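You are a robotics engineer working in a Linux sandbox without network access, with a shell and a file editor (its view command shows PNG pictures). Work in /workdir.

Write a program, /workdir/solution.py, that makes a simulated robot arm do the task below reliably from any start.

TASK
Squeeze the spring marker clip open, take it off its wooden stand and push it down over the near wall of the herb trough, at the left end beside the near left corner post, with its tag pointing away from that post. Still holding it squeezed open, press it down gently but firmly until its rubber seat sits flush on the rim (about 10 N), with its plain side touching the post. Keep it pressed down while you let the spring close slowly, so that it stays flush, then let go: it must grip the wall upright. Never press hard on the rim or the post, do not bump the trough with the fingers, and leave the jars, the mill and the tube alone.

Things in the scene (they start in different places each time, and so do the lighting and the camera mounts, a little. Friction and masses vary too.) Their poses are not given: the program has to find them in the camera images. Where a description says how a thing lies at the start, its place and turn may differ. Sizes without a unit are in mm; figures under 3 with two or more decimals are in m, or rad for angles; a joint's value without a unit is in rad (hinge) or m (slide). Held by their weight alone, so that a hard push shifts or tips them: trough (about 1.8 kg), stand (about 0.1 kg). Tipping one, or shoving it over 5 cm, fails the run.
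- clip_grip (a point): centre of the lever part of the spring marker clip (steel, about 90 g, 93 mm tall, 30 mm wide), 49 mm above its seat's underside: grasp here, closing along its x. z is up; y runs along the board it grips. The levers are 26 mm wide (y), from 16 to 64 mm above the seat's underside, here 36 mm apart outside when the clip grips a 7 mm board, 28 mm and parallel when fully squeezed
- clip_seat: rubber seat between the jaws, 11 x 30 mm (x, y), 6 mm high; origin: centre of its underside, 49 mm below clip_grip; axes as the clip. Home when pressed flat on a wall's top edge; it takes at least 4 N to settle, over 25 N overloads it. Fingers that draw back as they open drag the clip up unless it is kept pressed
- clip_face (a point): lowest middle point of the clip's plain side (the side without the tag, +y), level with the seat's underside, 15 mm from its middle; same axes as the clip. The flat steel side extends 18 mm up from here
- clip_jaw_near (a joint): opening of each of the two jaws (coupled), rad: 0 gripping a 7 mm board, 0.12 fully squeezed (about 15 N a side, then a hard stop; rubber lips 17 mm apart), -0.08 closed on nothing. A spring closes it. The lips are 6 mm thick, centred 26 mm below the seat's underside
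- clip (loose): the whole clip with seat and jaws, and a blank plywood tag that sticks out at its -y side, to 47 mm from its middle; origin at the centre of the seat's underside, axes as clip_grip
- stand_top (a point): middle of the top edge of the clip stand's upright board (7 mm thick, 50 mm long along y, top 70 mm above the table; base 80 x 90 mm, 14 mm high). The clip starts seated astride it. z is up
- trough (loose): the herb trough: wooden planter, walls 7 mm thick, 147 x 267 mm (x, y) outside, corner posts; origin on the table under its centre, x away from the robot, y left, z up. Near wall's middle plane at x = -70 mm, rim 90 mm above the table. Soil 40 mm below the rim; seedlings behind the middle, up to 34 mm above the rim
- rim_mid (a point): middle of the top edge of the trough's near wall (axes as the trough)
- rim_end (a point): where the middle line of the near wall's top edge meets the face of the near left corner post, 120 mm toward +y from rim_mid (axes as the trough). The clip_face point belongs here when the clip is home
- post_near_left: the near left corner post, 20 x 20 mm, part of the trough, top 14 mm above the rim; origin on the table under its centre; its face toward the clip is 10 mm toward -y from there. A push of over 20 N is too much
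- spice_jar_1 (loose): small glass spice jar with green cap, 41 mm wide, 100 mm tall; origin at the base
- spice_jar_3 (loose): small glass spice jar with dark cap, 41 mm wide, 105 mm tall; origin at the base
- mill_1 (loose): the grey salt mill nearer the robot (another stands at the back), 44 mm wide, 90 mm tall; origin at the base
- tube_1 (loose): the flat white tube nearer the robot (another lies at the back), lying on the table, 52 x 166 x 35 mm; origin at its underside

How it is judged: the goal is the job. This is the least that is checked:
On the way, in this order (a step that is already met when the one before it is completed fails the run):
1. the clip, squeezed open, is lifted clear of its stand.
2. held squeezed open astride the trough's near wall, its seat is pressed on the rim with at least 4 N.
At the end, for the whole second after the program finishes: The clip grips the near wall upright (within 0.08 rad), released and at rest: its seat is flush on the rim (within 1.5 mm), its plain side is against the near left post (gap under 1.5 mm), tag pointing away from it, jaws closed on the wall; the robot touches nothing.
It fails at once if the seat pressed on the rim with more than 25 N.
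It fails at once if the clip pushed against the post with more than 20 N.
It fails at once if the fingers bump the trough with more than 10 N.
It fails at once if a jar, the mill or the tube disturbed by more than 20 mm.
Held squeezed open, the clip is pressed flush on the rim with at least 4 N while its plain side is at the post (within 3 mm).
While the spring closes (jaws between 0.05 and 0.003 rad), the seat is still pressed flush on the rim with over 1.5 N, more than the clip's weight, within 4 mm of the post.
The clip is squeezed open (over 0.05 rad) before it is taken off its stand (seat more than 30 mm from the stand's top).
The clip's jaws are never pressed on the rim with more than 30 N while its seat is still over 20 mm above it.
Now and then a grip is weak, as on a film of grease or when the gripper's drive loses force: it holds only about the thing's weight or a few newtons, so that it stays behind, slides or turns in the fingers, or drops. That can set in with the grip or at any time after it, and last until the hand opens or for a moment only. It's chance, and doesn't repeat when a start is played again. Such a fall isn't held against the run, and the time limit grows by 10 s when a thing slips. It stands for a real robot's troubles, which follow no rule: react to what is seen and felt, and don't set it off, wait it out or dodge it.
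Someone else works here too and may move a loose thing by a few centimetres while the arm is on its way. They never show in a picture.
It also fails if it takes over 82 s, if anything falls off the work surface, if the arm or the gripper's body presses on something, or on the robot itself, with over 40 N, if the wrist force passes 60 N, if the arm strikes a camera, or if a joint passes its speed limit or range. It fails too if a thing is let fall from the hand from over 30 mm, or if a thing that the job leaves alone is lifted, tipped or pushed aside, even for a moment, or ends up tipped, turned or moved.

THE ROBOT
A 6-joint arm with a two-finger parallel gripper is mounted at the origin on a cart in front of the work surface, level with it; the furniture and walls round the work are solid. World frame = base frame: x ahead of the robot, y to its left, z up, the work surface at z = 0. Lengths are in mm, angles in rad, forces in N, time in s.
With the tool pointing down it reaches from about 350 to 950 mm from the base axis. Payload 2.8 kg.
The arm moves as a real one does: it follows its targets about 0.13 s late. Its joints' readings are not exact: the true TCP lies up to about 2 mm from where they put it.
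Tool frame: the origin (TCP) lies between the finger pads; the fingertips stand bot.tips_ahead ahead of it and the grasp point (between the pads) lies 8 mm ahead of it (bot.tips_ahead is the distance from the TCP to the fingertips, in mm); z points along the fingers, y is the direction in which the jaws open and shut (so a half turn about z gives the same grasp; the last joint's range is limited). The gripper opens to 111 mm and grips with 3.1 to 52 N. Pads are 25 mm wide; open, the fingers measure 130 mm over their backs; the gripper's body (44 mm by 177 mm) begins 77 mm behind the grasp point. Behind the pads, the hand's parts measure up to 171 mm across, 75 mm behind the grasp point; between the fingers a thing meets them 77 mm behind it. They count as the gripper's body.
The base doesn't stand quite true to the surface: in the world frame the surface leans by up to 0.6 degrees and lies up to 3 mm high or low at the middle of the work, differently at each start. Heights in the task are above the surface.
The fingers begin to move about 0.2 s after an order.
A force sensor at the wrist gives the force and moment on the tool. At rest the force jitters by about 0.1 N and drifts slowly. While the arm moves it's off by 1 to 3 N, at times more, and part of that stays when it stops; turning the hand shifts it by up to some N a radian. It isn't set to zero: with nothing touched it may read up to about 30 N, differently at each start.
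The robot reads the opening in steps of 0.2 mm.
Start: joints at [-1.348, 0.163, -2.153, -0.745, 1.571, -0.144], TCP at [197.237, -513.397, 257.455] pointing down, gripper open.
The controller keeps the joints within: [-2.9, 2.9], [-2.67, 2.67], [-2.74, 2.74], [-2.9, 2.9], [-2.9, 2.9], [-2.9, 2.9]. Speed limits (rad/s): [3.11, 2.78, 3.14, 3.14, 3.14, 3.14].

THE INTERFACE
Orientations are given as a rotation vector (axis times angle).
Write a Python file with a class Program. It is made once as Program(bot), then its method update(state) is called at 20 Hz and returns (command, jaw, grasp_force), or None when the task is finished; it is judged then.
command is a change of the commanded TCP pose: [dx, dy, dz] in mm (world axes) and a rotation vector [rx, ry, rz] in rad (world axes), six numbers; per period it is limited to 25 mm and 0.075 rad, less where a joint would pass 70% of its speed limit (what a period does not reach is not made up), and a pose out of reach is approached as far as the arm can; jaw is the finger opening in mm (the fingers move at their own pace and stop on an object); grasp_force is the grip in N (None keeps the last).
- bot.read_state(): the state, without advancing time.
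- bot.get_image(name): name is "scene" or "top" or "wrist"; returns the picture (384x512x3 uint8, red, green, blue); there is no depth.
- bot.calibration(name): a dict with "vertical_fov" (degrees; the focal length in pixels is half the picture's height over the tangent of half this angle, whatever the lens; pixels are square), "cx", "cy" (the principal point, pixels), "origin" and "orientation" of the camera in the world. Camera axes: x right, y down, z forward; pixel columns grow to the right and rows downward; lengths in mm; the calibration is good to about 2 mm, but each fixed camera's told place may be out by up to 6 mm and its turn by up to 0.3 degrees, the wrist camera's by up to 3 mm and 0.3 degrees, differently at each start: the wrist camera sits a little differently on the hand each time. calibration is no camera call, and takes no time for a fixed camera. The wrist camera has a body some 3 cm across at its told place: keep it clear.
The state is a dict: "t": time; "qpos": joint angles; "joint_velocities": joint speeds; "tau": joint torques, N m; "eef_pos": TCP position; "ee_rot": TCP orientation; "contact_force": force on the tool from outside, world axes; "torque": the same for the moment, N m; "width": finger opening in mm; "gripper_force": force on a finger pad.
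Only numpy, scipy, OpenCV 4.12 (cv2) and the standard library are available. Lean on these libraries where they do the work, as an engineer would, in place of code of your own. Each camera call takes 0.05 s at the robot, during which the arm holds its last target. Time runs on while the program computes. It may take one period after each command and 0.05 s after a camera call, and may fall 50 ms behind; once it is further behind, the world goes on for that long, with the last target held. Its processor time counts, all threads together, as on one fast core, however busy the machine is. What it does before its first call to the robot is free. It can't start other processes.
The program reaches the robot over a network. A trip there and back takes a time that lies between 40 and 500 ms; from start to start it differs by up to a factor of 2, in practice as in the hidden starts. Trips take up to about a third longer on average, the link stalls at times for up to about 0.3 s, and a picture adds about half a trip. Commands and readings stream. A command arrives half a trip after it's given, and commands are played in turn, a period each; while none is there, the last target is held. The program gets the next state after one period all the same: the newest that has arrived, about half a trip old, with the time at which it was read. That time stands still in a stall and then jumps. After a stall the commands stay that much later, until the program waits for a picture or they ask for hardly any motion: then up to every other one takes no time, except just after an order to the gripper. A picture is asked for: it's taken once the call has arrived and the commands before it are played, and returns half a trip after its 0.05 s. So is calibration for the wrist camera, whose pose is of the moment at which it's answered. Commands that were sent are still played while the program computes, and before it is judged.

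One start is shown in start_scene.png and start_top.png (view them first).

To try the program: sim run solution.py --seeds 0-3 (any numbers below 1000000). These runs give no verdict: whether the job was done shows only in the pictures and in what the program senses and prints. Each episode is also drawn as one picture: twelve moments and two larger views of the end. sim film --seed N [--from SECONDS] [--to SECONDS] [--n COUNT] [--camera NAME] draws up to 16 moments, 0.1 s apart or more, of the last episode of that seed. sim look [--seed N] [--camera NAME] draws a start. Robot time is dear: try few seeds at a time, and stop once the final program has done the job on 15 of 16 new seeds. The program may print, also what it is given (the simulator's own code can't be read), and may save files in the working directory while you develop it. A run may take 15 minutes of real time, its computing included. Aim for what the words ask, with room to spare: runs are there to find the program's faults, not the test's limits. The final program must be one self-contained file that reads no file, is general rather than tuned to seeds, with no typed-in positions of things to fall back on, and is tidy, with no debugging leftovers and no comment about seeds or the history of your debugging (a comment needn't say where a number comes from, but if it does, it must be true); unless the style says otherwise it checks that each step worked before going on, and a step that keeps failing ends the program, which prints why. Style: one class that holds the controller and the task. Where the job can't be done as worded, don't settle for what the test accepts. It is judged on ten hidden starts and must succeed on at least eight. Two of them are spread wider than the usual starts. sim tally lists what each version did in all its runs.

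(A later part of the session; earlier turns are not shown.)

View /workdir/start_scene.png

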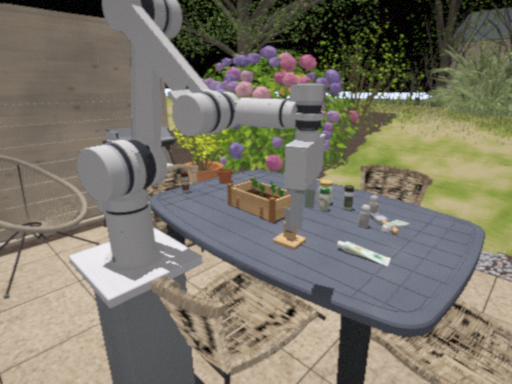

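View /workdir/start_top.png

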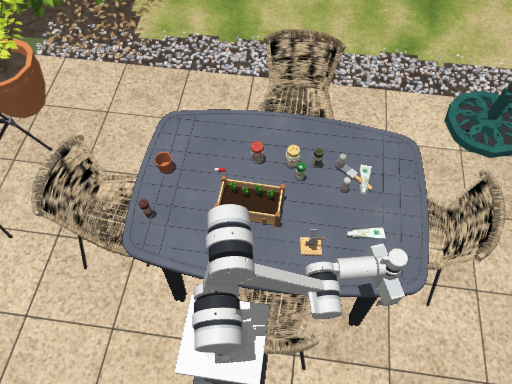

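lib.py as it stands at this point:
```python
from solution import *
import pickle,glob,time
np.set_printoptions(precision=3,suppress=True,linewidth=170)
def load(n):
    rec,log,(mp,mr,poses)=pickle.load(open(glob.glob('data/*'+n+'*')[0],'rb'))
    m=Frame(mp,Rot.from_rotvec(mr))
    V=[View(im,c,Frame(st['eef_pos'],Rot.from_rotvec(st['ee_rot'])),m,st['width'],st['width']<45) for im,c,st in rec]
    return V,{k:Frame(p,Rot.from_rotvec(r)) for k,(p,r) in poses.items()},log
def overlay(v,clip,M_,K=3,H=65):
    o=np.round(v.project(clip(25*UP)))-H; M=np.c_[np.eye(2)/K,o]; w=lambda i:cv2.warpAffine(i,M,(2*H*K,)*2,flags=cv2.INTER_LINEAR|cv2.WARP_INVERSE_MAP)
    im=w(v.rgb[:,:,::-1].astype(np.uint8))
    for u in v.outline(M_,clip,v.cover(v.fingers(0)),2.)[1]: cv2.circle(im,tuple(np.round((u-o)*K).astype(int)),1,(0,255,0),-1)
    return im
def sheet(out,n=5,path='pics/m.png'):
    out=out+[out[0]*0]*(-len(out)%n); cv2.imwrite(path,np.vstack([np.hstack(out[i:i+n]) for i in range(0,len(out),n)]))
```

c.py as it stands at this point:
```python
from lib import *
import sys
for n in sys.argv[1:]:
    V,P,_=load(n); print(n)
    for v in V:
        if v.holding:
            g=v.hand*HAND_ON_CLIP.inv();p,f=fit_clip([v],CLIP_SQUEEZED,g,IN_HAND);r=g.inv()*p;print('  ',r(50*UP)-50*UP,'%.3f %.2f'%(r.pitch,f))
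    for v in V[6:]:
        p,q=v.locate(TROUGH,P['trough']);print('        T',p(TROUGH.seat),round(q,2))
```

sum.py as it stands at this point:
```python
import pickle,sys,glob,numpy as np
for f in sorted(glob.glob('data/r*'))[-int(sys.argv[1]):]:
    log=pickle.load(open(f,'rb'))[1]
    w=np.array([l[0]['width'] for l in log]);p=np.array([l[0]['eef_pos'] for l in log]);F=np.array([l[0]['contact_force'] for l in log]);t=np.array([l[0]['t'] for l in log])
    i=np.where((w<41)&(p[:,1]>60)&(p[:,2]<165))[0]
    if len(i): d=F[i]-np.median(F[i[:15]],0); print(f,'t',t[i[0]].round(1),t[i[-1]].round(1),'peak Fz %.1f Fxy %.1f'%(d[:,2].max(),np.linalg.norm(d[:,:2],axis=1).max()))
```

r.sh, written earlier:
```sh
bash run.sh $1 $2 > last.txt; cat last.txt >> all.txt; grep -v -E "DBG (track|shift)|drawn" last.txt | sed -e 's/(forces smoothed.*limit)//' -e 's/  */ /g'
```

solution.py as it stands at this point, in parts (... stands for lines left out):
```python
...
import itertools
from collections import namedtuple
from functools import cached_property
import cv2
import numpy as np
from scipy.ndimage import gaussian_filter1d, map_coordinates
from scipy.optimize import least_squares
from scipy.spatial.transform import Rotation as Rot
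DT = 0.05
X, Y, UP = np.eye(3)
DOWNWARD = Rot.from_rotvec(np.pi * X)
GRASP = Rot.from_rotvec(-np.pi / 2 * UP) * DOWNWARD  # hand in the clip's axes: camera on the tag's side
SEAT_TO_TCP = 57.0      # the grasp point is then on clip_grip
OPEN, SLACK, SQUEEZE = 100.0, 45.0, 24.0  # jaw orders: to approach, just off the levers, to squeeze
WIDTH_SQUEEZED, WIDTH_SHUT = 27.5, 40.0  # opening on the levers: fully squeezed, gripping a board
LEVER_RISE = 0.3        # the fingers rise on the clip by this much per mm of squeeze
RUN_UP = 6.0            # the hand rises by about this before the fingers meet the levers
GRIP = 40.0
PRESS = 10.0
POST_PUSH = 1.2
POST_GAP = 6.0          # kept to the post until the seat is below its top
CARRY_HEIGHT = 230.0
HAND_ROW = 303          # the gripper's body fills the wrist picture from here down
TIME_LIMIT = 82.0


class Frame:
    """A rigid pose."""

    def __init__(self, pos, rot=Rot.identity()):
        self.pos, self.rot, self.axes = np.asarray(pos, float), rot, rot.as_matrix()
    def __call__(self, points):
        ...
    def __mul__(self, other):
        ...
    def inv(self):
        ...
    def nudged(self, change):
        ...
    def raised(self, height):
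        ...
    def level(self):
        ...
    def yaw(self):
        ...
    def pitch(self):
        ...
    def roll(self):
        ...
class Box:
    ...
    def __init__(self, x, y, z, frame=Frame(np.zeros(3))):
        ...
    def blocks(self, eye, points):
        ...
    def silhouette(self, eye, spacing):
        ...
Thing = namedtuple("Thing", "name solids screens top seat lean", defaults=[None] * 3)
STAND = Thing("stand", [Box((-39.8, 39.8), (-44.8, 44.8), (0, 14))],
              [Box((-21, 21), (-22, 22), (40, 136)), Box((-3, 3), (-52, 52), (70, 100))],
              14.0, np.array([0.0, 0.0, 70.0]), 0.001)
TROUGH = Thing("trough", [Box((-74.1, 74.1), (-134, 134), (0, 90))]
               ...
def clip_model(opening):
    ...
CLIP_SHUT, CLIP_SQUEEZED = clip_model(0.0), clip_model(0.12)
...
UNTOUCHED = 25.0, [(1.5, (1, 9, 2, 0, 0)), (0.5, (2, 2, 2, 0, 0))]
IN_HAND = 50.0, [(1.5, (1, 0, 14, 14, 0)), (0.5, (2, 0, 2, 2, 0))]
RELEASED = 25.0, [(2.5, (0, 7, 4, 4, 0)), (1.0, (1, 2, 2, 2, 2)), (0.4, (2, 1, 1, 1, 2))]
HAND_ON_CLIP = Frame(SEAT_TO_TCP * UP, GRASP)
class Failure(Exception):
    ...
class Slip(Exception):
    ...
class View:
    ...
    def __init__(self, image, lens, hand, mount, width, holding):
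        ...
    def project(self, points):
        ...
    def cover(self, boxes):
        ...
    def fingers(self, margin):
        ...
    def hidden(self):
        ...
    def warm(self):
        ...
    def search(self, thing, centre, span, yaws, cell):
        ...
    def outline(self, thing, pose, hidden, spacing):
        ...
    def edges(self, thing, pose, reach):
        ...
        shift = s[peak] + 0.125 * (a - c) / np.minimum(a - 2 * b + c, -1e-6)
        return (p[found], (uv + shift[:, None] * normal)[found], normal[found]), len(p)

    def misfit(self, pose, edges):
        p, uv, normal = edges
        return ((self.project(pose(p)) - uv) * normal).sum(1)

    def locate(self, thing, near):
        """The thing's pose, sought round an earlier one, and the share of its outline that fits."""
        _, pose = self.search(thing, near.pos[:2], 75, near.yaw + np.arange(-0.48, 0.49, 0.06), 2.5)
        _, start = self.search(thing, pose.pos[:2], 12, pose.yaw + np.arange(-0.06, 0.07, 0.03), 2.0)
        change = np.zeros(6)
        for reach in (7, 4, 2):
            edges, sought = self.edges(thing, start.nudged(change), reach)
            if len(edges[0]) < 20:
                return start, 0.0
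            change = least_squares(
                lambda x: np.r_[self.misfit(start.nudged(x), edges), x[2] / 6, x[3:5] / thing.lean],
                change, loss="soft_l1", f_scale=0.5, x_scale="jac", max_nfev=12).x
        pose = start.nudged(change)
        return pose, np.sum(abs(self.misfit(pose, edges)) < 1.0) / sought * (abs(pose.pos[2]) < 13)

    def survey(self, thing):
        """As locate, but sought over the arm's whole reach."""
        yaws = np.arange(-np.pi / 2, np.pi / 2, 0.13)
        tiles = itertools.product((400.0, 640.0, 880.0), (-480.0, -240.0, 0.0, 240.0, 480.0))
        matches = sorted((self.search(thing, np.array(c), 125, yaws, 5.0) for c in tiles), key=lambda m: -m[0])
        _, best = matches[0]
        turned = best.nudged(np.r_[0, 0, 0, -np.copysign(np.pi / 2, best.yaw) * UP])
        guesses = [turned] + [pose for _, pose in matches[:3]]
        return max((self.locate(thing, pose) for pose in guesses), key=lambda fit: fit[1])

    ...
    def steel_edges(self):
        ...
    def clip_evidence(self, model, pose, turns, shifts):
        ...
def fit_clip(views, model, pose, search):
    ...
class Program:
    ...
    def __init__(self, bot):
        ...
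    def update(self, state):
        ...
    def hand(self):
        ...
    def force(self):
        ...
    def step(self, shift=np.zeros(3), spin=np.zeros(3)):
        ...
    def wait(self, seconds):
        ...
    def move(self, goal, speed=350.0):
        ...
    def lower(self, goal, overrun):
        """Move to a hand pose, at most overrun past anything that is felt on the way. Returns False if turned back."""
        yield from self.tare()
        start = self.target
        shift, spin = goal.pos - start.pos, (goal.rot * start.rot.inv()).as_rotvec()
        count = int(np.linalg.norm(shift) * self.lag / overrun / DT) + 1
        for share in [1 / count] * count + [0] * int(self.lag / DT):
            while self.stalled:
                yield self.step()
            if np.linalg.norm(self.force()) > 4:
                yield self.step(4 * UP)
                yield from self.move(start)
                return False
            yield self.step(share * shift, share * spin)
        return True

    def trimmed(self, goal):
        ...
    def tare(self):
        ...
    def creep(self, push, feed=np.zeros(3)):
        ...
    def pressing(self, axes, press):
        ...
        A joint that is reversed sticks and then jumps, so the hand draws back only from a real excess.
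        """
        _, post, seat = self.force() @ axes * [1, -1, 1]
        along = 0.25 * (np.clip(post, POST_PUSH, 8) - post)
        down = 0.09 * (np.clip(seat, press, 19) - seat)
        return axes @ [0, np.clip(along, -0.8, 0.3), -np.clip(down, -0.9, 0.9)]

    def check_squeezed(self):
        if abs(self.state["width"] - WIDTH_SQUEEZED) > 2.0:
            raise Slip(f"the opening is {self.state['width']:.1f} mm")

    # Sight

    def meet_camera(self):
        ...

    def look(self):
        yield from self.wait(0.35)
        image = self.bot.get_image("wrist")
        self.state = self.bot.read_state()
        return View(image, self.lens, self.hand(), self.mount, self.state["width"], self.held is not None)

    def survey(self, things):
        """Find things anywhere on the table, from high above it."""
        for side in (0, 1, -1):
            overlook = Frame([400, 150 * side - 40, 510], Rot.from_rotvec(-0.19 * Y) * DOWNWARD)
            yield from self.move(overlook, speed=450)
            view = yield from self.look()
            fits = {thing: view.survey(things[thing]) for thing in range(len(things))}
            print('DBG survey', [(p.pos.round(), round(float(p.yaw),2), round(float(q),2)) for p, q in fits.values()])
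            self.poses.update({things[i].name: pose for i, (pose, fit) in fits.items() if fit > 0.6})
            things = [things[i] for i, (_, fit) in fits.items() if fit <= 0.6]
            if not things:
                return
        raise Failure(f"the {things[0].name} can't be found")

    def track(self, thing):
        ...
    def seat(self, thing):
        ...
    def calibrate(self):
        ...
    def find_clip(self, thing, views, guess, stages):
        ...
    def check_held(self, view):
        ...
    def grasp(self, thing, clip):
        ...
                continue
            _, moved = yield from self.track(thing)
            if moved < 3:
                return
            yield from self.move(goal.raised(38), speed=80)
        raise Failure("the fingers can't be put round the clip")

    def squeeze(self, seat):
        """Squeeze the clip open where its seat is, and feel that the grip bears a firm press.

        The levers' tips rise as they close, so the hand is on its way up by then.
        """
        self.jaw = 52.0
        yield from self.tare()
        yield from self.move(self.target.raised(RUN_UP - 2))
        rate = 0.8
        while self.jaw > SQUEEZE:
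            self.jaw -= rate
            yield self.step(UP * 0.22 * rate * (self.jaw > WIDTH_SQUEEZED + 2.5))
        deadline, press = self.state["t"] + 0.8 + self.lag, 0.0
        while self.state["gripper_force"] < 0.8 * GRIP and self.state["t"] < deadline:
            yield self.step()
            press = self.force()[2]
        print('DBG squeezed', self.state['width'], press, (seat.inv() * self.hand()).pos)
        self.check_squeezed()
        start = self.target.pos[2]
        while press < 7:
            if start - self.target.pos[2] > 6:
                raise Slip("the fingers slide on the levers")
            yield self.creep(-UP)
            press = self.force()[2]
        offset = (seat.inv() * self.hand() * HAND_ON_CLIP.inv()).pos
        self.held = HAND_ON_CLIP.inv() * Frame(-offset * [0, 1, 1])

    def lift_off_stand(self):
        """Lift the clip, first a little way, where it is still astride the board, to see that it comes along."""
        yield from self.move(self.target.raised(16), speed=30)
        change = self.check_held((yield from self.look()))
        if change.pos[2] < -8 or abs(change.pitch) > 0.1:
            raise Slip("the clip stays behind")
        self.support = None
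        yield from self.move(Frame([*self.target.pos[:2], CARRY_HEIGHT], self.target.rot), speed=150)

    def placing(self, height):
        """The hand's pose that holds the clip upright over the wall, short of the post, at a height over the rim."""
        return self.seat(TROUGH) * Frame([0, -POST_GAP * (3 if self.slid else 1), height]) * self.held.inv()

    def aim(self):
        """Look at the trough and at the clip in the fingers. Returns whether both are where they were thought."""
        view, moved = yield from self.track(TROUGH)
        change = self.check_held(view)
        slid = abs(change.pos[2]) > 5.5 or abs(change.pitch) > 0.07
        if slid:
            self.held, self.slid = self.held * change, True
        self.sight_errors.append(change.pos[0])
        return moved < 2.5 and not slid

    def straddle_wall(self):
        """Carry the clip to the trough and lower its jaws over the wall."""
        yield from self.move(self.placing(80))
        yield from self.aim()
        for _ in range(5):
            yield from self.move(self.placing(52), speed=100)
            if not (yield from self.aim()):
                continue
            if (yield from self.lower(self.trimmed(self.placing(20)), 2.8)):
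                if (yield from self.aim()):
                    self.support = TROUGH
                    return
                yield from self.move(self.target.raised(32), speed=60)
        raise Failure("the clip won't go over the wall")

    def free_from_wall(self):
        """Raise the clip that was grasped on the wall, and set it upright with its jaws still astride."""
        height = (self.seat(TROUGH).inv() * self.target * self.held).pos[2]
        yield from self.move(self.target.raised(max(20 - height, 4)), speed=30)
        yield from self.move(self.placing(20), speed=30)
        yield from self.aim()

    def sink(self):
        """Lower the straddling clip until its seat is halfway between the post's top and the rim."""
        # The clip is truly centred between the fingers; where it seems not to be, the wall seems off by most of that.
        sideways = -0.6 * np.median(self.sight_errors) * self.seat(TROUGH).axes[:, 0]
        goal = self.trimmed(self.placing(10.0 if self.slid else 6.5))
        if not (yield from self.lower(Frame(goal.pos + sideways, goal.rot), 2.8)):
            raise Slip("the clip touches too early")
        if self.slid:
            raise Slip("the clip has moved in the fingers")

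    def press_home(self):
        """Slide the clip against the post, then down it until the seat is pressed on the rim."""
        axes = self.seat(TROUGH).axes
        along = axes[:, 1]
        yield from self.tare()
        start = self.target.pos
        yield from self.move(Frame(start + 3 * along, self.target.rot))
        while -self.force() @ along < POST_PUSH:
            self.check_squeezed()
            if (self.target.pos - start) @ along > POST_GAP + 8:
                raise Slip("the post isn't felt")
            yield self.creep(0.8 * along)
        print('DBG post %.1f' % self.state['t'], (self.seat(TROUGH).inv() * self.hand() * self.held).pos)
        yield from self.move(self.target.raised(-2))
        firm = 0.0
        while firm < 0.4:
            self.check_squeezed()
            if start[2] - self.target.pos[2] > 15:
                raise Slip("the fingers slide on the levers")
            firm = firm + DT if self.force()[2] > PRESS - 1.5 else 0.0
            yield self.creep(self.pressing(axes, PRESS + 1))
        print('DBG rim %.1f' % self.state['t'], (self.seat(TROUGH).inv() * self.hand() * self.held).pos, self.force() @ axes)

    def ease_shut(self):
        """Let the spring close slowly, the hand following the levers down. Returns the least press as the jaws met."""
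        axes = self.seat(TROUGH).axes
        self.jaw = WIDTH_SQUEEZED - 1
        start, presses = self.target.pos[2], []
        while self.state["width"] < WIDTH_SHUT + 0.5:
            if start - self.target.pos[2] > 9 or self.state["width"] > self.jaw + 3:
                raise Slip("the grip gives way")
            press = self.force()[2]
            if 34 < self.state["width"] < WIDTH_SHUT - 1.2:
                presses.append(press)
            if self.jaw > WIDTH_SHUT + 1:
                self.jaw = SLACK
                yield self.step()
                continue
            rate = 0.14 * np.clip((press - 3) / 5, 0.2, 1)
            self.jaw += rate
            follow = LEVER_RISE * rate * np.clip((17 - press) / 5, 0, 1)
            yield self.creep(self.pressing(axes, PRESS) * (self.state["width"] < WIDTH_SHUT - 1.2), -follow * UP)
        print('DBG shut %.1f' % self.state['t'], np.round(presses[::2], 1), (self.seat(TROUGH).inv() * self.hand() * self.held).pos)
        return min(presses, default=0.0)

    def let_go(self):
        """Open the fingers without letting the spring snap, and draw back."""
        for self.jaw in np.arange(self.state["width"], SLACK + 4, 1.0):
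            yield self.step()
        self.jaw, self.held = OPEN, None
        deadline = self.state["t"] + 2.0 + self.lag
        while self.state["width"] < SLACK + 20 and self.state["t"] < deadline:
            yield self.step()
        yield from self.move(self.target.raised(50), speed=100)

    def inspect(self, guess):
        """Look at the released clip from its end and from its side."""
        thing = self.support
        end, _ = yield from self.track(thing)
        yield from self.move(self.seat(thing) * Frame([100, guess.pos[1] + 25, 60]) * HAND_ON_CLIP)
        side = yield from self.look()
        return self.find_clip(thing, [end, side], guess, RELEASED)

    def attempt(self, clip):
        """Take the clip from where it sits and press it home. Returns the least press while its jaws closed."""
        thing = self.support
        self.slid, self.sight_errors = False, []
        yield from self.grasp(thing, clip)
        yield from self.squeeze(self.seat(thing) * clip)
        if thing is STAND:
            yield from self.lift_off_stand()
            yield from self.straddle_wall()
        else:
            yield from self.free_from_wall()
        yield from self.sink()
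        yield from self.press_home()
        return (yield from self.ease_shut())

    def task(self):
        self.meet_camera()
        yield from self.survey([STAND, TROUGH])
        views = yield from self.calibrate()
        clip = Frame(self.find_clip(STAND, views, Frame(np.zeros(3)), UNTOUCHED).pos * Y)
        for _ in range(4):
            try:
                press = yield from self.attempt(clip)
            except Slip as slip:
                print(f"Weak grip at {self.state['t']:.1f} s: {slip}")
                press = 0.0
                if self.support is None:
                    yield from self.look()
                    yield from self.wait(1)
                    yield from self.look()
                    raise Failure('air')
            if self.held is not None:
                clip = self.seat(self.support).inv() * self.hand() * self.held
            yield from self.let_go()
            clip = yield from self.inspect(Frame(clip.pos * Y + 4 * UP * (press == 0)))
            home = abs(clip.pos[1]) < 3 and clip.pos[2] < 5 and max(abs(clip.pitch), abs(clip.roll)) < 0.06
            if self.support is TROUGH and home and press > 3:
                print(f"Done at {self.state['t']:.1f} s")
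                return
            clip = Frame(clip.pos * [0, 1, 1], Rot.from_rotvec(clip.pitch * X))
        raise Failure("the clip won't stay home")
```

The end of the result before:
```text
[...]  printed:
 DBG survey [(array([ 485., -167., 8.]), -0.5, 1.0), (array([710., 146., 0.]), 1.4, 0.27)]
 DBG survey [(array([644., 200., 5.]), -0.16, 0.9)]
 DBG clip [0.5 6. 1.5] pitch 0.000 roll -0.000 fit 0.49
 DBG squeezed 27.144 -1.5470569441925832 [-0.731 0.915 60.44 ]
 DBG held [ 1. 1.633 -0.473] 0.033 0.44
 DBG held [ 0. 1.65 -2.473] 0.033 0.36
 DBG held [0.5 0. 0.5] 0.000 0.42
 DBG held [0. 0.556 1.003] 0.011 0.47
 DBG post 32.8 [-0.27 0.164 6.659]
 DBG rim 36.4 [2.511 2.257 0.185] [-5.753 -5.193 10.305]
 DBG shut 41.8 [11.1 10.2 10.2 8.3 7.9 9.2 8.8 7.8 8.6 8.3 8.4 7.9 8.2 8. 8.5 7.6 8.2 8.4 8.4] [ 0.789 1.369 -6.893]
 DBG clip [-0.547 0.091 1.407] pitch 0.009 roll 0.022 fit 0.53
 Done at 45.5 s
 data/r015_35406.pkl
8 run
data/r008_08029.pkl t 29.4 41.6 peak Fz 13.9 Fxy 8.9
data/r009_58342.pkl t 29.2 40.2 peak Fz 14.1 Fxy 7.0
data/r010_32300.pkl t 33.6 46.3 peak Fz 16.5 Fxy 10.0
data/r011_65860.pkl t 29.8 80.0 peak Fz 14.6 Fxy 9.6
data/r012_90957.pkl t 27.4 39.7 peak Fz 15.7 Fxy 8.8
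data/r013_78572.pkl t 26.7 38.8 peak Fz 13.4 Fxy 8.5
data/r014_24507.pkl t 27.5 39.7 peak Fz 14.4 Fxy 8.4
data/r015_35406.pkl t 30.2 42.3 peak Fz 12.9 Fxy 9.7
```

```bash
cd /workdir; cat > c.py <<'E'
from lib import *
out=[]
for n in ('r008','r009','r011','r015'):
    V,P,_=load(n);v=V[0]
    yaws = np.arange(-np.pi / 2, np.pi / 2, 0.13)
    tiles = itertools.product((400.0, 640.0, 880.0), (-480.0, -240.0, 0.0, 240.0, 480.0))
    m = sorted((v.search(TROUGH, np.array(c), 125, yaws, 5.0) for c in tiles), key=lambda m: -m[0])
    print(n,P['trough'].pos,[(round(s,2),p.pos[:2].round(),round(float(p.yaw),2)) for s,p in m[:4]], v.locate(TROUGH,P['trough'])[1])
    out.append(np.vstack([v.rgb[:,:,::-1].astype(np.uint8),cv2.cvtColor((v.warm*127+128).astype(np.uint8),8)]))
sheet(out,4)
E
python3 c.py; grep -A32 "^seed 8" last.txt | grep track
```

View /workdir/pics/m.png

```text
r008 [521.447 180.477   4.864] [(1.44, array([520., 185.]), -0.14), (1.17, array([530., 190.]), -0.14), (0.85, array([515., 125.]), -0.14), (0.64, array([580., 105.]), 1.42)] 0.0
r009 [554.884 191.92    5.692] [(1.11, array([560., 200.]), -0.14), (0.58, array([495., 125.]), 1.55), (0.57, array([495., 155.]), 1.55), (0.56, array([615., 115.]), 1.42)] 0.0
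r011 [588.86  247.795   1.546] [(1.2, array([600., 235.]), 0.25), (0.54, array([620., 125.]), 0.25), (0.54, array([520., 275.]), -1.31), (0.45, array([575., 450.]), -1.18)] 0.0
r015 [624.329 176.651   2.94 ] [(1.55, array([645., 205.]), -0.14), (0.67, array([640., 125.]), -0.14), (0.59, array([665., 355.]), -0.14), (0.33, array([275., 230.]), 0.12)] 0.0
    DBG track 7.8 stand [ 523.785 -346.593   71.025] -0.137 1.00 [ 0.127 -0.059  0.965]
    DBG track 10.2 stand [ 525.977 -344.851   71.717] -0.136 1.00 [ 0.448 -1.006  1.575]
    DBG track 11.4 stand [ 525.798 -346.795   71.087] -0.137 1.00 [-0.235 -0.247 -1.52 ]
    DBG track 13.8 stand [ 525.7   -346.725   70.741] -0.137 1.00 [-0.109 -0.408  0.118]
    DBG track 22.6 trough [499.312 318.086  92.037] 0.231 0.94 [ 0.114 -0.576  1.044]
    DBG track 23.6 trough [499.307 318.073  91.524] 0.231 0.96 [-0.099 -0.269 -0.866]
    DBG track 28.2 trough [499.406 317.901  91.555] 0.232 0.96 [ 0.041 -0.395  0.475]
    DBG track 37.8 trough [496.388 333.408  92.058] 0.231 0.95 [-0.033 -0.403  0.757]
    DBG track 40.4 trough [496.717 333.228  92.323] 0.231 0.96 [ 0.088  0.127 -0.048]
    DBG track 42.9 trough [496.722 333.608  91.378] 0.231 0.96 [-0.02  -0.47   0.142]
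    DBG track 49.8 trough [496.549 333.678  91.97 ] 0.231 0.95 [ 0.03  -0.442  0.82 ]
    DBG track 52.4 trough [496.775 333.256  91.925] 0.231 0.97 [-0.071  0.184 -0.488]
    DBG track 55.0 trough [496.754 333.518  91.177] 0.231 0.95 [-0.044 -0.467  0.114]
    DBG track 62.2 trough [496.61  333.615  91.571] 0.231 0.98 [-0.077 -0.427  0.728]
```

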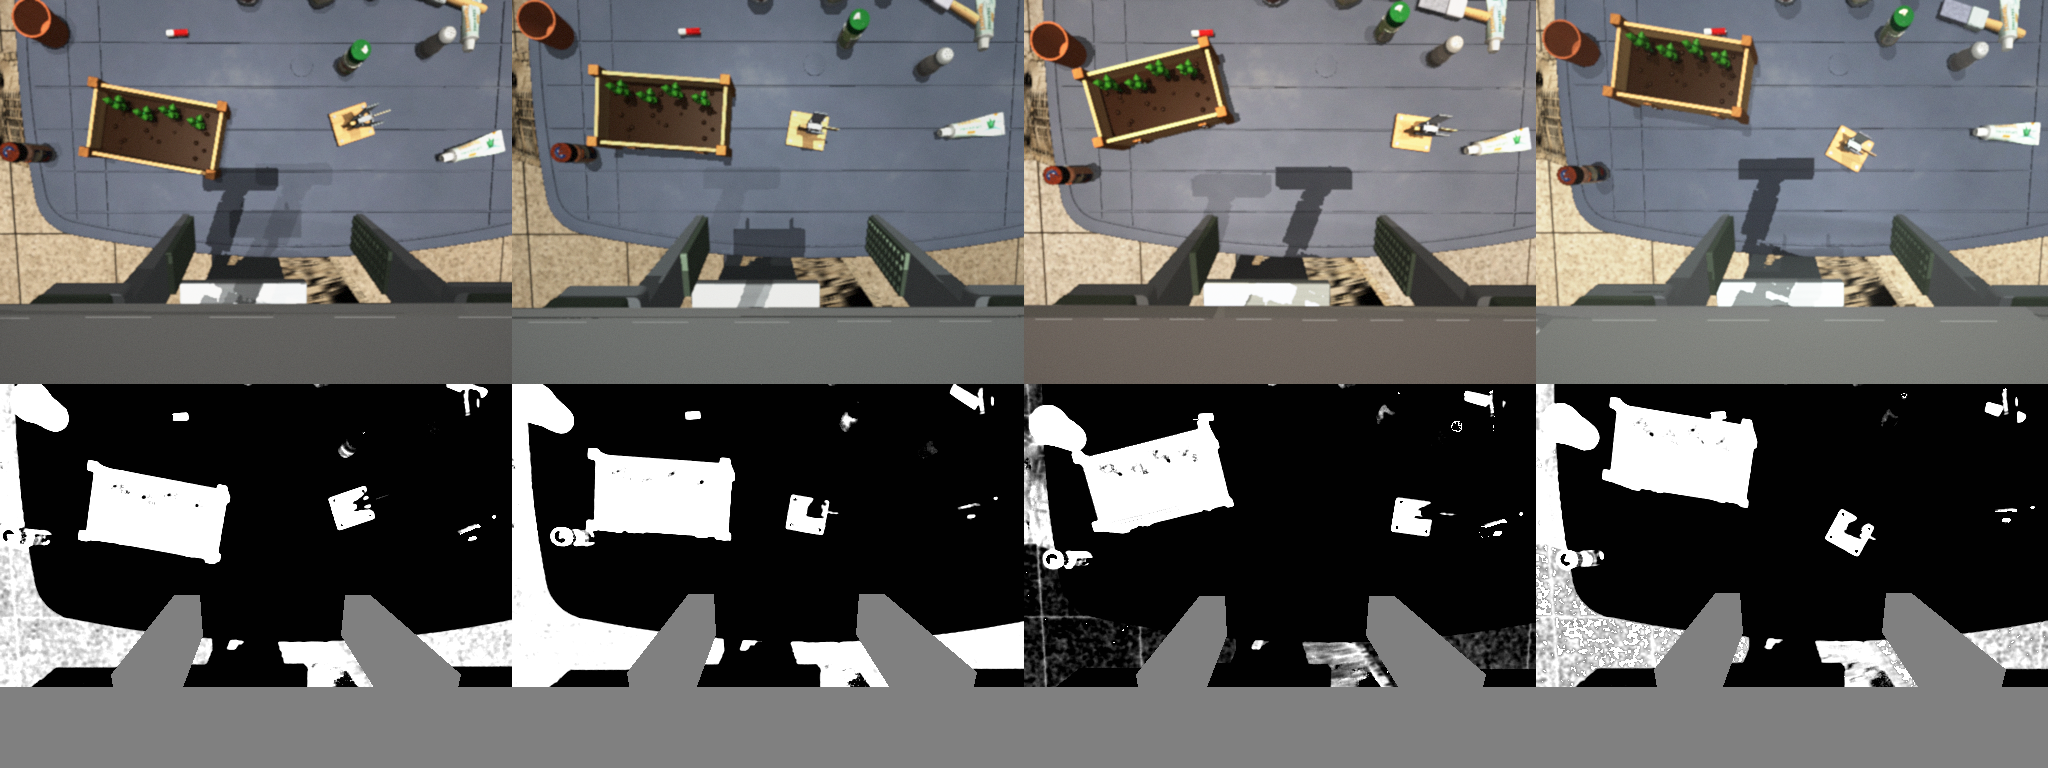

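```bash
cd /workdir; python3 - <<'E'
s=open('solution.py').read()
def between(a,b,new):
    global s
    i=s.index(a); j=s.index(b,i) if b else len(s); s=s[:i]+new+s[j:]
def rep(a,b):
    global s
    assert a in s,a
    s=s.replace(a,b)
rep("def locate(self, thing, near):","def locate(self, thing, near, height_slack=6.0):")
rep("x[2] / 6,","x[2] / height_slack,")
rep("self.locate(thing, pose) for pose in guesses","self.locate(thing, pose, 0.2) for pose in guesses")
rep('"""As locate, but sought over the arm\'s whole reach."""','"""As locate, but sought over the arm\'s whole reach, from too far away to judge its height."""')
rep("            if np.linalg.norm(self.force()) > 4:","            if np.linalg.norm(self.force()) > 4 or (squeezed and not self.squeezed()):")
rep("        yield from self.tare()\n        start = self.target\n","        yield from self.tare()\n        start, squeezed = self.target, self.squeezed()\n")
rep("""            if np.linalg.norm(self.force()) > 4 or (squeezed and not self.squeezed()):""","""            if squeezed:
                self.check_squeezed()
            if np.linalg.norm(self.force()) > 4:""")
between("    def check_squeezed","    # Sight",'''    def squeezed(self):
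        return abs(self.state["width"] - WIDTH_SQUEEZED) < 2.0

    def check_squeezed(self):
        if not self.squeezed():
            raise Slip(f"the opening is {self.state['width']:.1f} mm")

''')
between("    def survey(self, things)","    def track",'''    def survey(self):
        """Find the stand and the trough anywhere on the table, from high above it."""
        for side in (0, 1, -1):
            overlook = Frame([400, 150 * side - 40, 510], Rot.from_rotvec(-0.19 * Y) * DOWNWARD)
            yield from self.move(overlook, speed=450)
            view = yield from self.look()
            for thing in (STAND, TROUGH):
                if thing.name not in self.poses:
                    pose, fit = view.survey(thing)
                    print('DBG survey', pose.pos, '%.2f %.2f' % (pose.yaw, fit))
                    if fit > 0.55:
                        self.poses[thing.name] = pose
            if len(self.poses) == 2:
                return
        raise Failure("the stand or the trough can't be found")

''')
rep("self.survey([STAND, TROUGH])","self.survey()")
between("    def squeeze(","    def ease_shut",'''    def squeeze(self, seat):
        """Squeeze the clip open where its seat is. The levers' tips rise as they close, so the hand rises too."""
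        self.jaw, self.held = 53.0, None
        yield from self.tare()
        yield from self.move(self.target.raised(RUN_UP - 2))
        rate = 0.8
        while self.jaw > SQUEEZE:
            self.jaw -= rate
            yield self.step(UP * 0.22 * rate * (self.jaw > WIDTH_SQUEEZED + 5))
        deadline = self.state["t"] + 0.8 + self.lag
        while self.state["gripper_force"] < 0.8 * GRIP and self.state["t"] < deadline:
            yield self.step()
        print('DBG squeezed', self.state['width'], self.force()[2], (seat.inv() * self.hand()).pos)
        offset = (seat.inv() * self.hand() * HAND_ON_CLIP.inv()).pos
        self.held = HAND_ON_CLIP.inv() * Frame(-offset * [0, 1, 1])
        self.slid, self.sight_errors = False, []
        self.check_squeezed()

    def test_grip(self):
        """Feel that the grip bears a firm press, with the clip's seat still on the stand."""
        start = self.target.pos[2]
        while self.force()[2] < 7:
            if start - self.target.pos[2] > 7:
                raise Slip("the fingers slide on the levers")
            yield self.creep(-UP)

    def lift_off_stand(self):
        """Lift the clip, first a little way, where it is still astride the board, to see that it comes along."""
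        seat = self.seat(STAND).inv() * self.target * self.held
        yield from self.move(self.target.raised(max(15 - seat.pos[2], 0)), speed=30)
        change = self.check_held((yield from self.look()))
        if change.pos[2] < -9 or abs(change.pitch) > 0.1:
            raise Slip("the clip stays behind")
        self.support = None

    def rise(self):
        yield from self.move(Frame([*self.target.pos[:2], CARRY_HEIGHT], self.target.rot), speed=150)

    def regrip(self):
        """Stand a clip that has sprung shut in mid-air on the stand's base, and squeeze it afresh."""
        rest = Frame([26, 0, -27])
        yield from self.rise()
        yield from self.move((self.seat(STAND) * rest * HAND_ON_CLIP).raised(130))
        yield from self.track(STAND)
        if not self.squeezed():
            yield from self.move((self.seat(STAND) * rest * HAND_ON_CLIP).raised(30), speed=150)
            if (yield from self.lower((self.seat(STAND) * rest * HAND_ON_CLIP).raised(-3), 5.0)):
                yield from self.squeeze(self.seat(STAND) * rest)

    def carry(self):
        """Take the clip from the stand to the post, renewing the grip if it lets the clip spring shut on the way."""
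        for _ in range(3):
            try:
                if self.state["width"] > WIDTH_SQUEEZED + 2:
                    yield from self.regrip()
                yield from self.rise()
                yield from self.move(self.placing(80))
                yield from self.aim()
                yield from self.bring_to_post(52)
                return
            except Slip as slip:
                seat = (self.seat(TROUGH).inv() * self.hand() * self.held).pos
                if abs(seat[0]) < 5 and seat[2] < 24:
                    self.support = TROUGH
                    raise
                if self.state["width"] < WIDTH_SQUEEZED - 2:
                    raise Failure("the clip has dropped out of the fingers") from slip
                print(f"Weak grip at {self.state['t']:.1f} s: {slip}")
        raise Failure("the grip doesn't hold")

    def placing(self, height):
        """The hand's pose that holds the clip upright over the wall, short of the post, at a height over the rim."""
        # The clip is truly centred between the fingers; where it seems not to be, the wall seems off by most of that.
        sideways = -0.6 * np.median(self.sight_errors or [0])
        gap = POST_GAP * (3 if self.slid else 1)
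        return self.seat(TROUGH) * Frame([sideways, -gap, height]) * self.held.inv()

    def aim(self):
        """Look at the trough and at the clip in the fingers. Returns whether both are where they were thought."""
        view, moved = yield from self.track(TROUGH)
        change = self.check_held(view)
        slid = abs(change.pos[2]) > 6 or abs(change.pitch) > 0.07
        if slid:
            self.held, self.slid = self.held * change, True
        self.sight_errors.append(change.pos[0])
        return moved < 3.5 and not slid

    def bring_to_post(self, height):
        """From a height over the rim, lower the clip astride the wall, below the post's top, and against the post."""
        for _ in range(5):
            yield from self.move(self.placing(height), speed=80)
            if not (yield from self.aim()) and height > 45:
                continue
            if (yield from self.lower(self.trimmed(self.placing(10 if self.slid else 6)), 3.5)):
                _, moved = yield from self.track(TROUGH)
                if moved < 2.5 and self.slid:
                    raise Slip("the clip has moved in the fingers")
                if moved < 2.5 and (yield from self.feel_for_post()):
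                    self.support = TROUGH
                    return
            height, self.support = 52, None
            seat = self.seat(TROUGH).inv() * self.target * self.held
            away = (height - seat.pos[2]) * UP - 4 * self.seat(TROUGH).axes[:, 1]
            yield from self.move(Frame(self.target.pos + away, self.target.rot), speed=60)
        raise Failure("the clip won't go over the wall")

    def feel_for_post(self):
        """Slide along the wall until the clip touches the post. Returns whether it does, with the trough in place."""
        along = self.seat(TROUGH).axes[:, 1]
        yield from self.tare()
        start = self.target.pos
        yield from self.move(Frame(start + 3 * along, self.target.rot))
        while -self.force() @ along < POST_PUSH:
            self.check_squeezed()
            if (self.target.pos - start) @ along > POST_GAP + 7:
                return False
            yield self.creep(0.8 * along)
        _, moved = yield from self.track(TROUGH)
        seat = (self.seat(TROUGH).inv() * self.hand() * self.held).pos
        print('DBG post %.1f' % self.state['t'], seat, moved)
        return moved < 4 and seat[1] > -4

    def press_home(self):
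        """Slide the clip down the post until its seat is pressed on the rim."""
        axes, start = self.seat(TROUGH).axes, self.target.pos[2]
        yield from self.move(self.target.raised(-2))
        firm = 0.0
        while firm < 0.4:
            self.check_squeezed()
            if start - self.target.pos[2] > 15:
                raise Slip("the fingers slide on the levers")
            firm = firm + DT if self.force()[2] > PRESS - 1.5 else 0.0
            yield self.creep(self.pressing(axes, PRESS + 1))
        print('DBG rim %.1f' % self.state['t'], (self.seat(TROUGH).inv() * self.hand() * self.held).pos, self.force() @ axes)

''')
between("    def attempt",None,'''    def attempt(self, clip):
        """Take the clip from where it sits and press it home. Returns the least press while its jaws closed."""
        yield from self.grasp(self.support, clip)
        yield from self.squeeze(self.seat(self.support) * clip)
        if self.support is STAND:
            if clip.pos[2] < 2:
                yield from self.test_grip()
            yield from self.lift_off_stand()
            yield from self.carry()
        else:
            yield from self.move(self.target.raised(max(18 - clip.pos[2], 4)), speed=30)
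            yield from self.bring_to_post(20)
        yield from self.press_home()
        return (yield from self.ease_shut())

    def task(self):
        self.meet_camera()
        yield from self.survey()
        views = yield from self.calibrate()
        clip = Frame(self.find_clip(STAND, views, Frame(np.zeros(3)), UNTOUCHED).pos * Y)
        for _ in range(4):
            try:
                press = yield from self.attempt(clip)
            except Slip as slip:
                print(f"Weak grip at {self.state['t']:.1f} s: {slip}")
                if self.support is None:
                    raise Failure("the clip has slipped with nothing to hold it") from slip
                press = 0.0
            along = (self.seat(self.support).inv() * self.hand() * self.held).pos[1]
            yield from self.let_go()
            clip = yield from self.inspect(Frame([0, along, 0 if press else 5]))
            home = abs(clip.pos[1]) < 3 and clip.pos[2] < 5 and max(abs(clip.pitch), abs(clip.roll)) < 0.06
            if self.support is TROUGH and home and press > 3:
                print(f"The clip is home at {self.state['t']:.1f} s")
                return
            clip = Frame([0, clip.pos[1], max(clip.pos[2], 0)], Rot.from_rotvec(clip.pitch * X))
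        raise Failure("the clip won't stay home")
''')
rep("TIME_LIMIT = 82.0\n","")
open('solution.py','w').write(s)
E
bash r.sh 14-21; python3 sum.py 8
```

```text
seed 14: ran (45.93 s, 1.25 s of it while the program computed)
 peaks : {'wrist_N': 14.59, 'joint_speed': 0.4}
 printed:
 DBG survey [ 641.464 -269.327 -0.011] 0.21 0.90
 DBG survey [551.866 191.197 -0.029] 0.30 0.87
 DBG clip [-1. 1.5 -1. ] pitch 0.000 roll -0.000 fit 0.47
 DBG squeezed 27.144 -0.8314986657737296 [ 0.361 0.341 60.462]
 DBG held [ 0. 0. -1.5] 0.000 0.37
 DBG held [-0.5 0. -2. ] 0.000 0.38
 DBG held [-0.5 -0.556 -0.997] -0.011 0.37
 DBG post 31.7 [0.689 3.066 7.006] 0.597723149515752
 DBG rim 35.4 [ 1.449 3.607 -1.813] [-7.136 -0.799 13.635]
 DBG shut 40.9 [12.1 12.1 12.6 11.5 12.3 12.1 12.4 11.1 11.8 11.9 10.2 11.3 11.9 10.6 10.4 9.3 8.9 8.8] [ 0.902 3.879 -6.614]
 DBG clip [-0.333 0.979 -0.498] pitch 0.000 roll 0.013 fit 0.46
 The clip is home at 44.4 s
 data/r019_66998.pkl
seed 15: ran (43.03 s, 1.54 s of it while the program computed)
 peaks : {'wrist_N': 18.76, 'joint_speed': 0.39}
 printed:
 DBG survey [ 466.923 -313.089 -0.004] -0.16 0.92
 DBG survey [565.474 93.537 0.063] -0.32 0.93
 DBG clip [-0.5 5. 0.5] pitch 0.000 roll -0.000 fit 0.51
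 DBG squeezed 27.144 2.9880104701999293 [ 0.474 0.769 59.013]
 DBG held [ 0. 0.556 -0.997] 0.011 0.43
 DBG held [ 0. 0. -1.] 0.000 0.44
 DBG held [ 0. 0. -1.] 0.000 0.43
 DBG post 29.7 [0.948 1.613 5.457] 0.3618096353808322
 DBG rim 32.4 [ 1.548 2.567 -1.21 ] [-5.553 -4.35 11.606]
 DBG shut 37.9 [12.1 12.1 11.1 11.8 11.9 12.1 10.7 11.6 11.1 9.9 9.9 9.2 8.4 9.5 10.1 9.9 8.3 9. 8.8] [ 1.254 2.228 -6.469]
 DBG clip [-0.547 -0.125 0.403] pitch 0.022 roll 0.022 fit 0.52
 The clip is home at 41.5 s
 data/r018_87218.pkl
seed 16: ran (44.09 s, 1.22 s of it while the program computed)
 peaks : {'wrist_N': 17.14, 'joint_speed': 0.4}; upsets: ['trough was moved 20 mm at 19.0 s']
 printed:
 DBG survey [ 609.465 -390.287 0.009] 0.35 0.93
 DBG survey [543.231 110.211 0.908] -0.09 0.92
 DBG clip [-0.5 4.5 -1. ] pitch 0.000 roll -0.000 fit 0.43
 DBG squeezed 27.144 0.3406790628338898 [ 0.175 0.189 59.929]
 DBG held [ 0.5 -0.556 -0.497] -0.011 0.38
 DBG held [ 0. -1.144 -0.987] -0.022 0.41
 DBG held [ 0. -0.556 -0.497] -0.011 0.44
 DBG post 29.9 [0.445 3.092 6.647] 0.27503584875319226
 DBG rim 33.5 [ 1.239 4.106 -1.988] [-6.099 -6.328 11.795]
 DBG shut 38.9 [12.4 11. 11.5 13.5 12.5 12.9 13.2 13.3 13.6 13.7 13.5 13.6 12.7 12.7 12.2 10.3 11.3 10.2] [ 0.348 4.451 -6.824]
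 DBG clip [-0.324 0.051 1.402] pitch -0.000 roll 0.013 fit 0.49
 The clip is home at 42.6 s
 data/r017_45914.pkl
seed 17: ran (40.81 s, 1.16 s of it while the program computed)
 peaks : {'wrist_N': 14.93, 'joint_speed': 0.39}
 printed:
 DBG survey [ 426.102 -213.489 0.015] 0.11 1.00
 DBG survey [634.051 127.102 0.524] -0.08 0.85
 DBG clip [-1. -6.5 -3. ] pitch 0.000 roll -0.000 fit 0.52
 DBG squeezed 27.144 13.18707483609544 [-0.01 -0.669 59.492]
 DBG held [ 0.5 0. -1.5] 0.000 0.47
 DBG held [ 0. -0. -1.5] 0.000 0.42
 DBG held [ 0. 0. -1.5] 0.000 0.45
 DBG post 27.0 [0.083 0.719 6.602] 0.17240404018686692
 DBG rim 30.6 [ 0.761 1.661 -0.49 ] [-6.51 -3.43 13.669]
 DBG shut 36.0 [12.3 12.5 11.2 11.9 11.9 12.4 11.4 11.9 12.2 12.3 11.5 11.8 12.1 10.8 11.5 11.4 13.1 11.7] [ 0.365 1.54 -5.451]
 DBG clip [-0.547 -0.636 0.408] pitch 0.013 roll 0.022 fit 0.53
 The clip is home at 39.3 s
 data/r016_91612.pkl
seed 18: ran (41.78 s, 1.32 s of it while the program computed)
 peaks : {'wrist_N': 17.18, 'joint_speed': 0.4}; upsets: ['trough was moved 35 mm at 18.5 s']
 printed:
 DBG survey [ 608.828 -144.17 0.001] 0.07 1.00
 DBG survey [526.812 206.432 3.691] -0.29 0.97
 DBG clip [-2. -4.5 -3. ] pitch 0.000 roll -0.000 fit 0.55
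 DBG squeezed 27.144 -1.0322447572576972 [-0.083 -0.045 61.167]
 DBG held [ 0.5 0. -1. ] 0.000 0.47
 DBG held [ 0.5 0. -1. ] 0.000 0.36
 DBG held [ 0. 0.556 -2.497] 0.011 0.41
 DBG post 28.4 [0.266 0.703 5.722] 0.2742280216368579
 DBG rim 31.4 [ 0.438 2.306 -1.254] [-5.167 -6.177 12.389]
 DBG shut 36.8 [12.8 12.7 12.9 13.2 13.2 13.1 13.1 13.3 13.3 13.3 13. 13.1 13.3 13.7 12.5 12. 11.4 11.2] [ 0.229 2.098 -5.935]
 DBG clip [-1.547 -0.802 -2.094] pitch 0.000 roll 0.022 fit 0.51
 The clip is home at 40.3 s
 data/r020_71097.pkl
seed 19: ran (40.8 s, 1.18 s of it while the program computed)
 peaks : {'wrist_N': 14.22, 'joint_speed': 0.4}
 printed:
 DBG survey [ 489.404 -120.393 0.019] 0.04 1.00
 DBG survey [595.706 85.612 0.094] -0.31 0.91
 DBG clip [-1. 4.5 1. ] pitch 0.000 roll -0.000 fit 0.50
 DBG squeezed 27.144 11.52139394974807 [ 0.885 1.092 59.86 ]
 DBG held [-0. -0. 0.5] 0.000 0.47
 DBG held [ 0. -0. 0.] 0.000 0.44
 DBG held [0. 0. 0.] 0.000 0.46
 DBG post 27.4 [1.42 1.442 5.803] 0.144967820353437
 DBG rim 30.2 [ 1.721 2.875 -0.657] [-5.484 -4.495 11.504]
 DBG shut 35.9 [11.5 11.8 12. 9.9 11.4 11.8 11.9 11.5 11.4 10.7 9.3 9. 8.5 9. 8.8 8.7 8.6 8.5] [ 1.71 2.616 -5.606]
 DBG clip [-0.147 -0.284 -1.103] pitch -0.000 roll 0.022 fit 0.54
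 The clip is home at 39.4 s
 data/r021_57253.pkl
seed 20: ran (55.31 s, 1.44 s of it while the program computed)
 peaks : {'wrist_N': 17.84, 'joint_speed': 0.4}; upsets: ['trough was moved 26 mm at 17.7 s']
 printed:
 DBG survey [ 538.931 -246.135 0.009] 0.50 1.00
 DBG survey [537.99 132.161 0.261] 0.04 0.96
 DBG clip [-0.5 0.5 -4. ] pitch 0.000 roll -0.000 fit 0.53
 DBG squeezed 27.144 -0.8424936965678997 [ 1.249 1.322 60.604]
 DBG held [-0.5 -1.111 0.012] -0.022 0.44
 DBG held [-1. 2.71 -7.925] 0.056 0.45
 DBG held [0.5 0. 0.5] 0.000 0.46
 Weak grip at 25.1 s: the clip has moved in the fingers
 DBG clip [ -2.27 -20.684 17.43 ] pitch -0.033 roll 0.036 fit 0.46
 DBG squeezed 27.144 -0.8237324326755634 [-0.283 0.742 59.937]
 DBG held [-0.5 -1.144 5.013] -0.022 0.44
 DBG post 41.5 [0.753 1.357 4.279] 0.2824363227838477
 DBG rim 44.6 [ 1.905 2.358 -3.075] [-5.33 -6.859 11.721]
 DBG shut 50.4 [13.5 13.5 13.9 13.7 13.5 13.5 12.5 12.7 12.8 12.1 11.6 10.4 9.4 9.5 8.8 8.8 9. 8.8] [ 0.874 2.394 -7.865]
 DBG clip [-0.222 -0.652 1.407] pitch -0.022 roll 0.009 fit 0.52
 The clip is home at 53.8 s
 data/r023_43116.pkl
seed 21: ran (42.08 s, 1.06 s of it while the program computed)
 peaks : {'wrist_N': 16.75, 'joint_speed': 0.4}
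 printed:
 DBG survey [ 553.667 -203.711 0.008] -0.39 1.00
 DBG survey [553.472 171.63 1.198] -0.29 0.98
 DBG clip [ 0. 3. -0.5] pitch 0.000 roll -0.000 fit 0.55
 DBG squeezed 27.144 -1.2252805059010115 [-0.025 0.477 60.744]
 DBG held [ 0.5 -0. -0.5] 0.000 0.49
 DBG held [ 0.5 -0. -0.5] 0.000 0.48
 DBG held [0.5 0. 0.5] 0.000 0.50
 DBG post 28.9 [-0.361 1.655 7.134] 0.10914035272666854
 DBG rim 31.8 [-0.394 3.312 0.217] [-5.568 -5.111 11.854]
 DBG shut 37.1 [12.5 12.6 12.1 12.3 12.3 12.6 12.4 12.7 13.6 12.1 11.2 12.5 12.7 11.5 13.3 13.4 13.4] [-0.622 3.134 -4.538]
 DBG clip [-0.222 -0.144 2.902] pitch 0.009 roll 0.009 fit 0.57
 The clip is home at 40.6 s
 data/r022_07052.pkl
8 run
data/r016_91612.pkl t 23.7 36.3 peak Fz 14.5 Fxy 8.1
data/r017_45914.pkl t 25.9 39.4 peak Fz 15.8 Fxy 10.4
data/r018_87218.pkl t 25.8 38.4 peak Fz 12.9 Fxy 7.4
data/r019_66998.pkl t 26.1 41.2 peak Fz 13.9 Fxy 7.3
data/r020_71097.pkl t 25.3 36.8 peak Fz 13.7 Fxy 9.4
data/r021_57253.pkl t 23.2 36.2 peak Fz 13.1 Fxy 7.5
data/r022_07052.pkl t 24.8 37.4 peak Fz 13.4 Fxy 7.8
data/r023_43116.pkl t 37.8 50.7 peak Fz 14.1 Fxy 9.5
```

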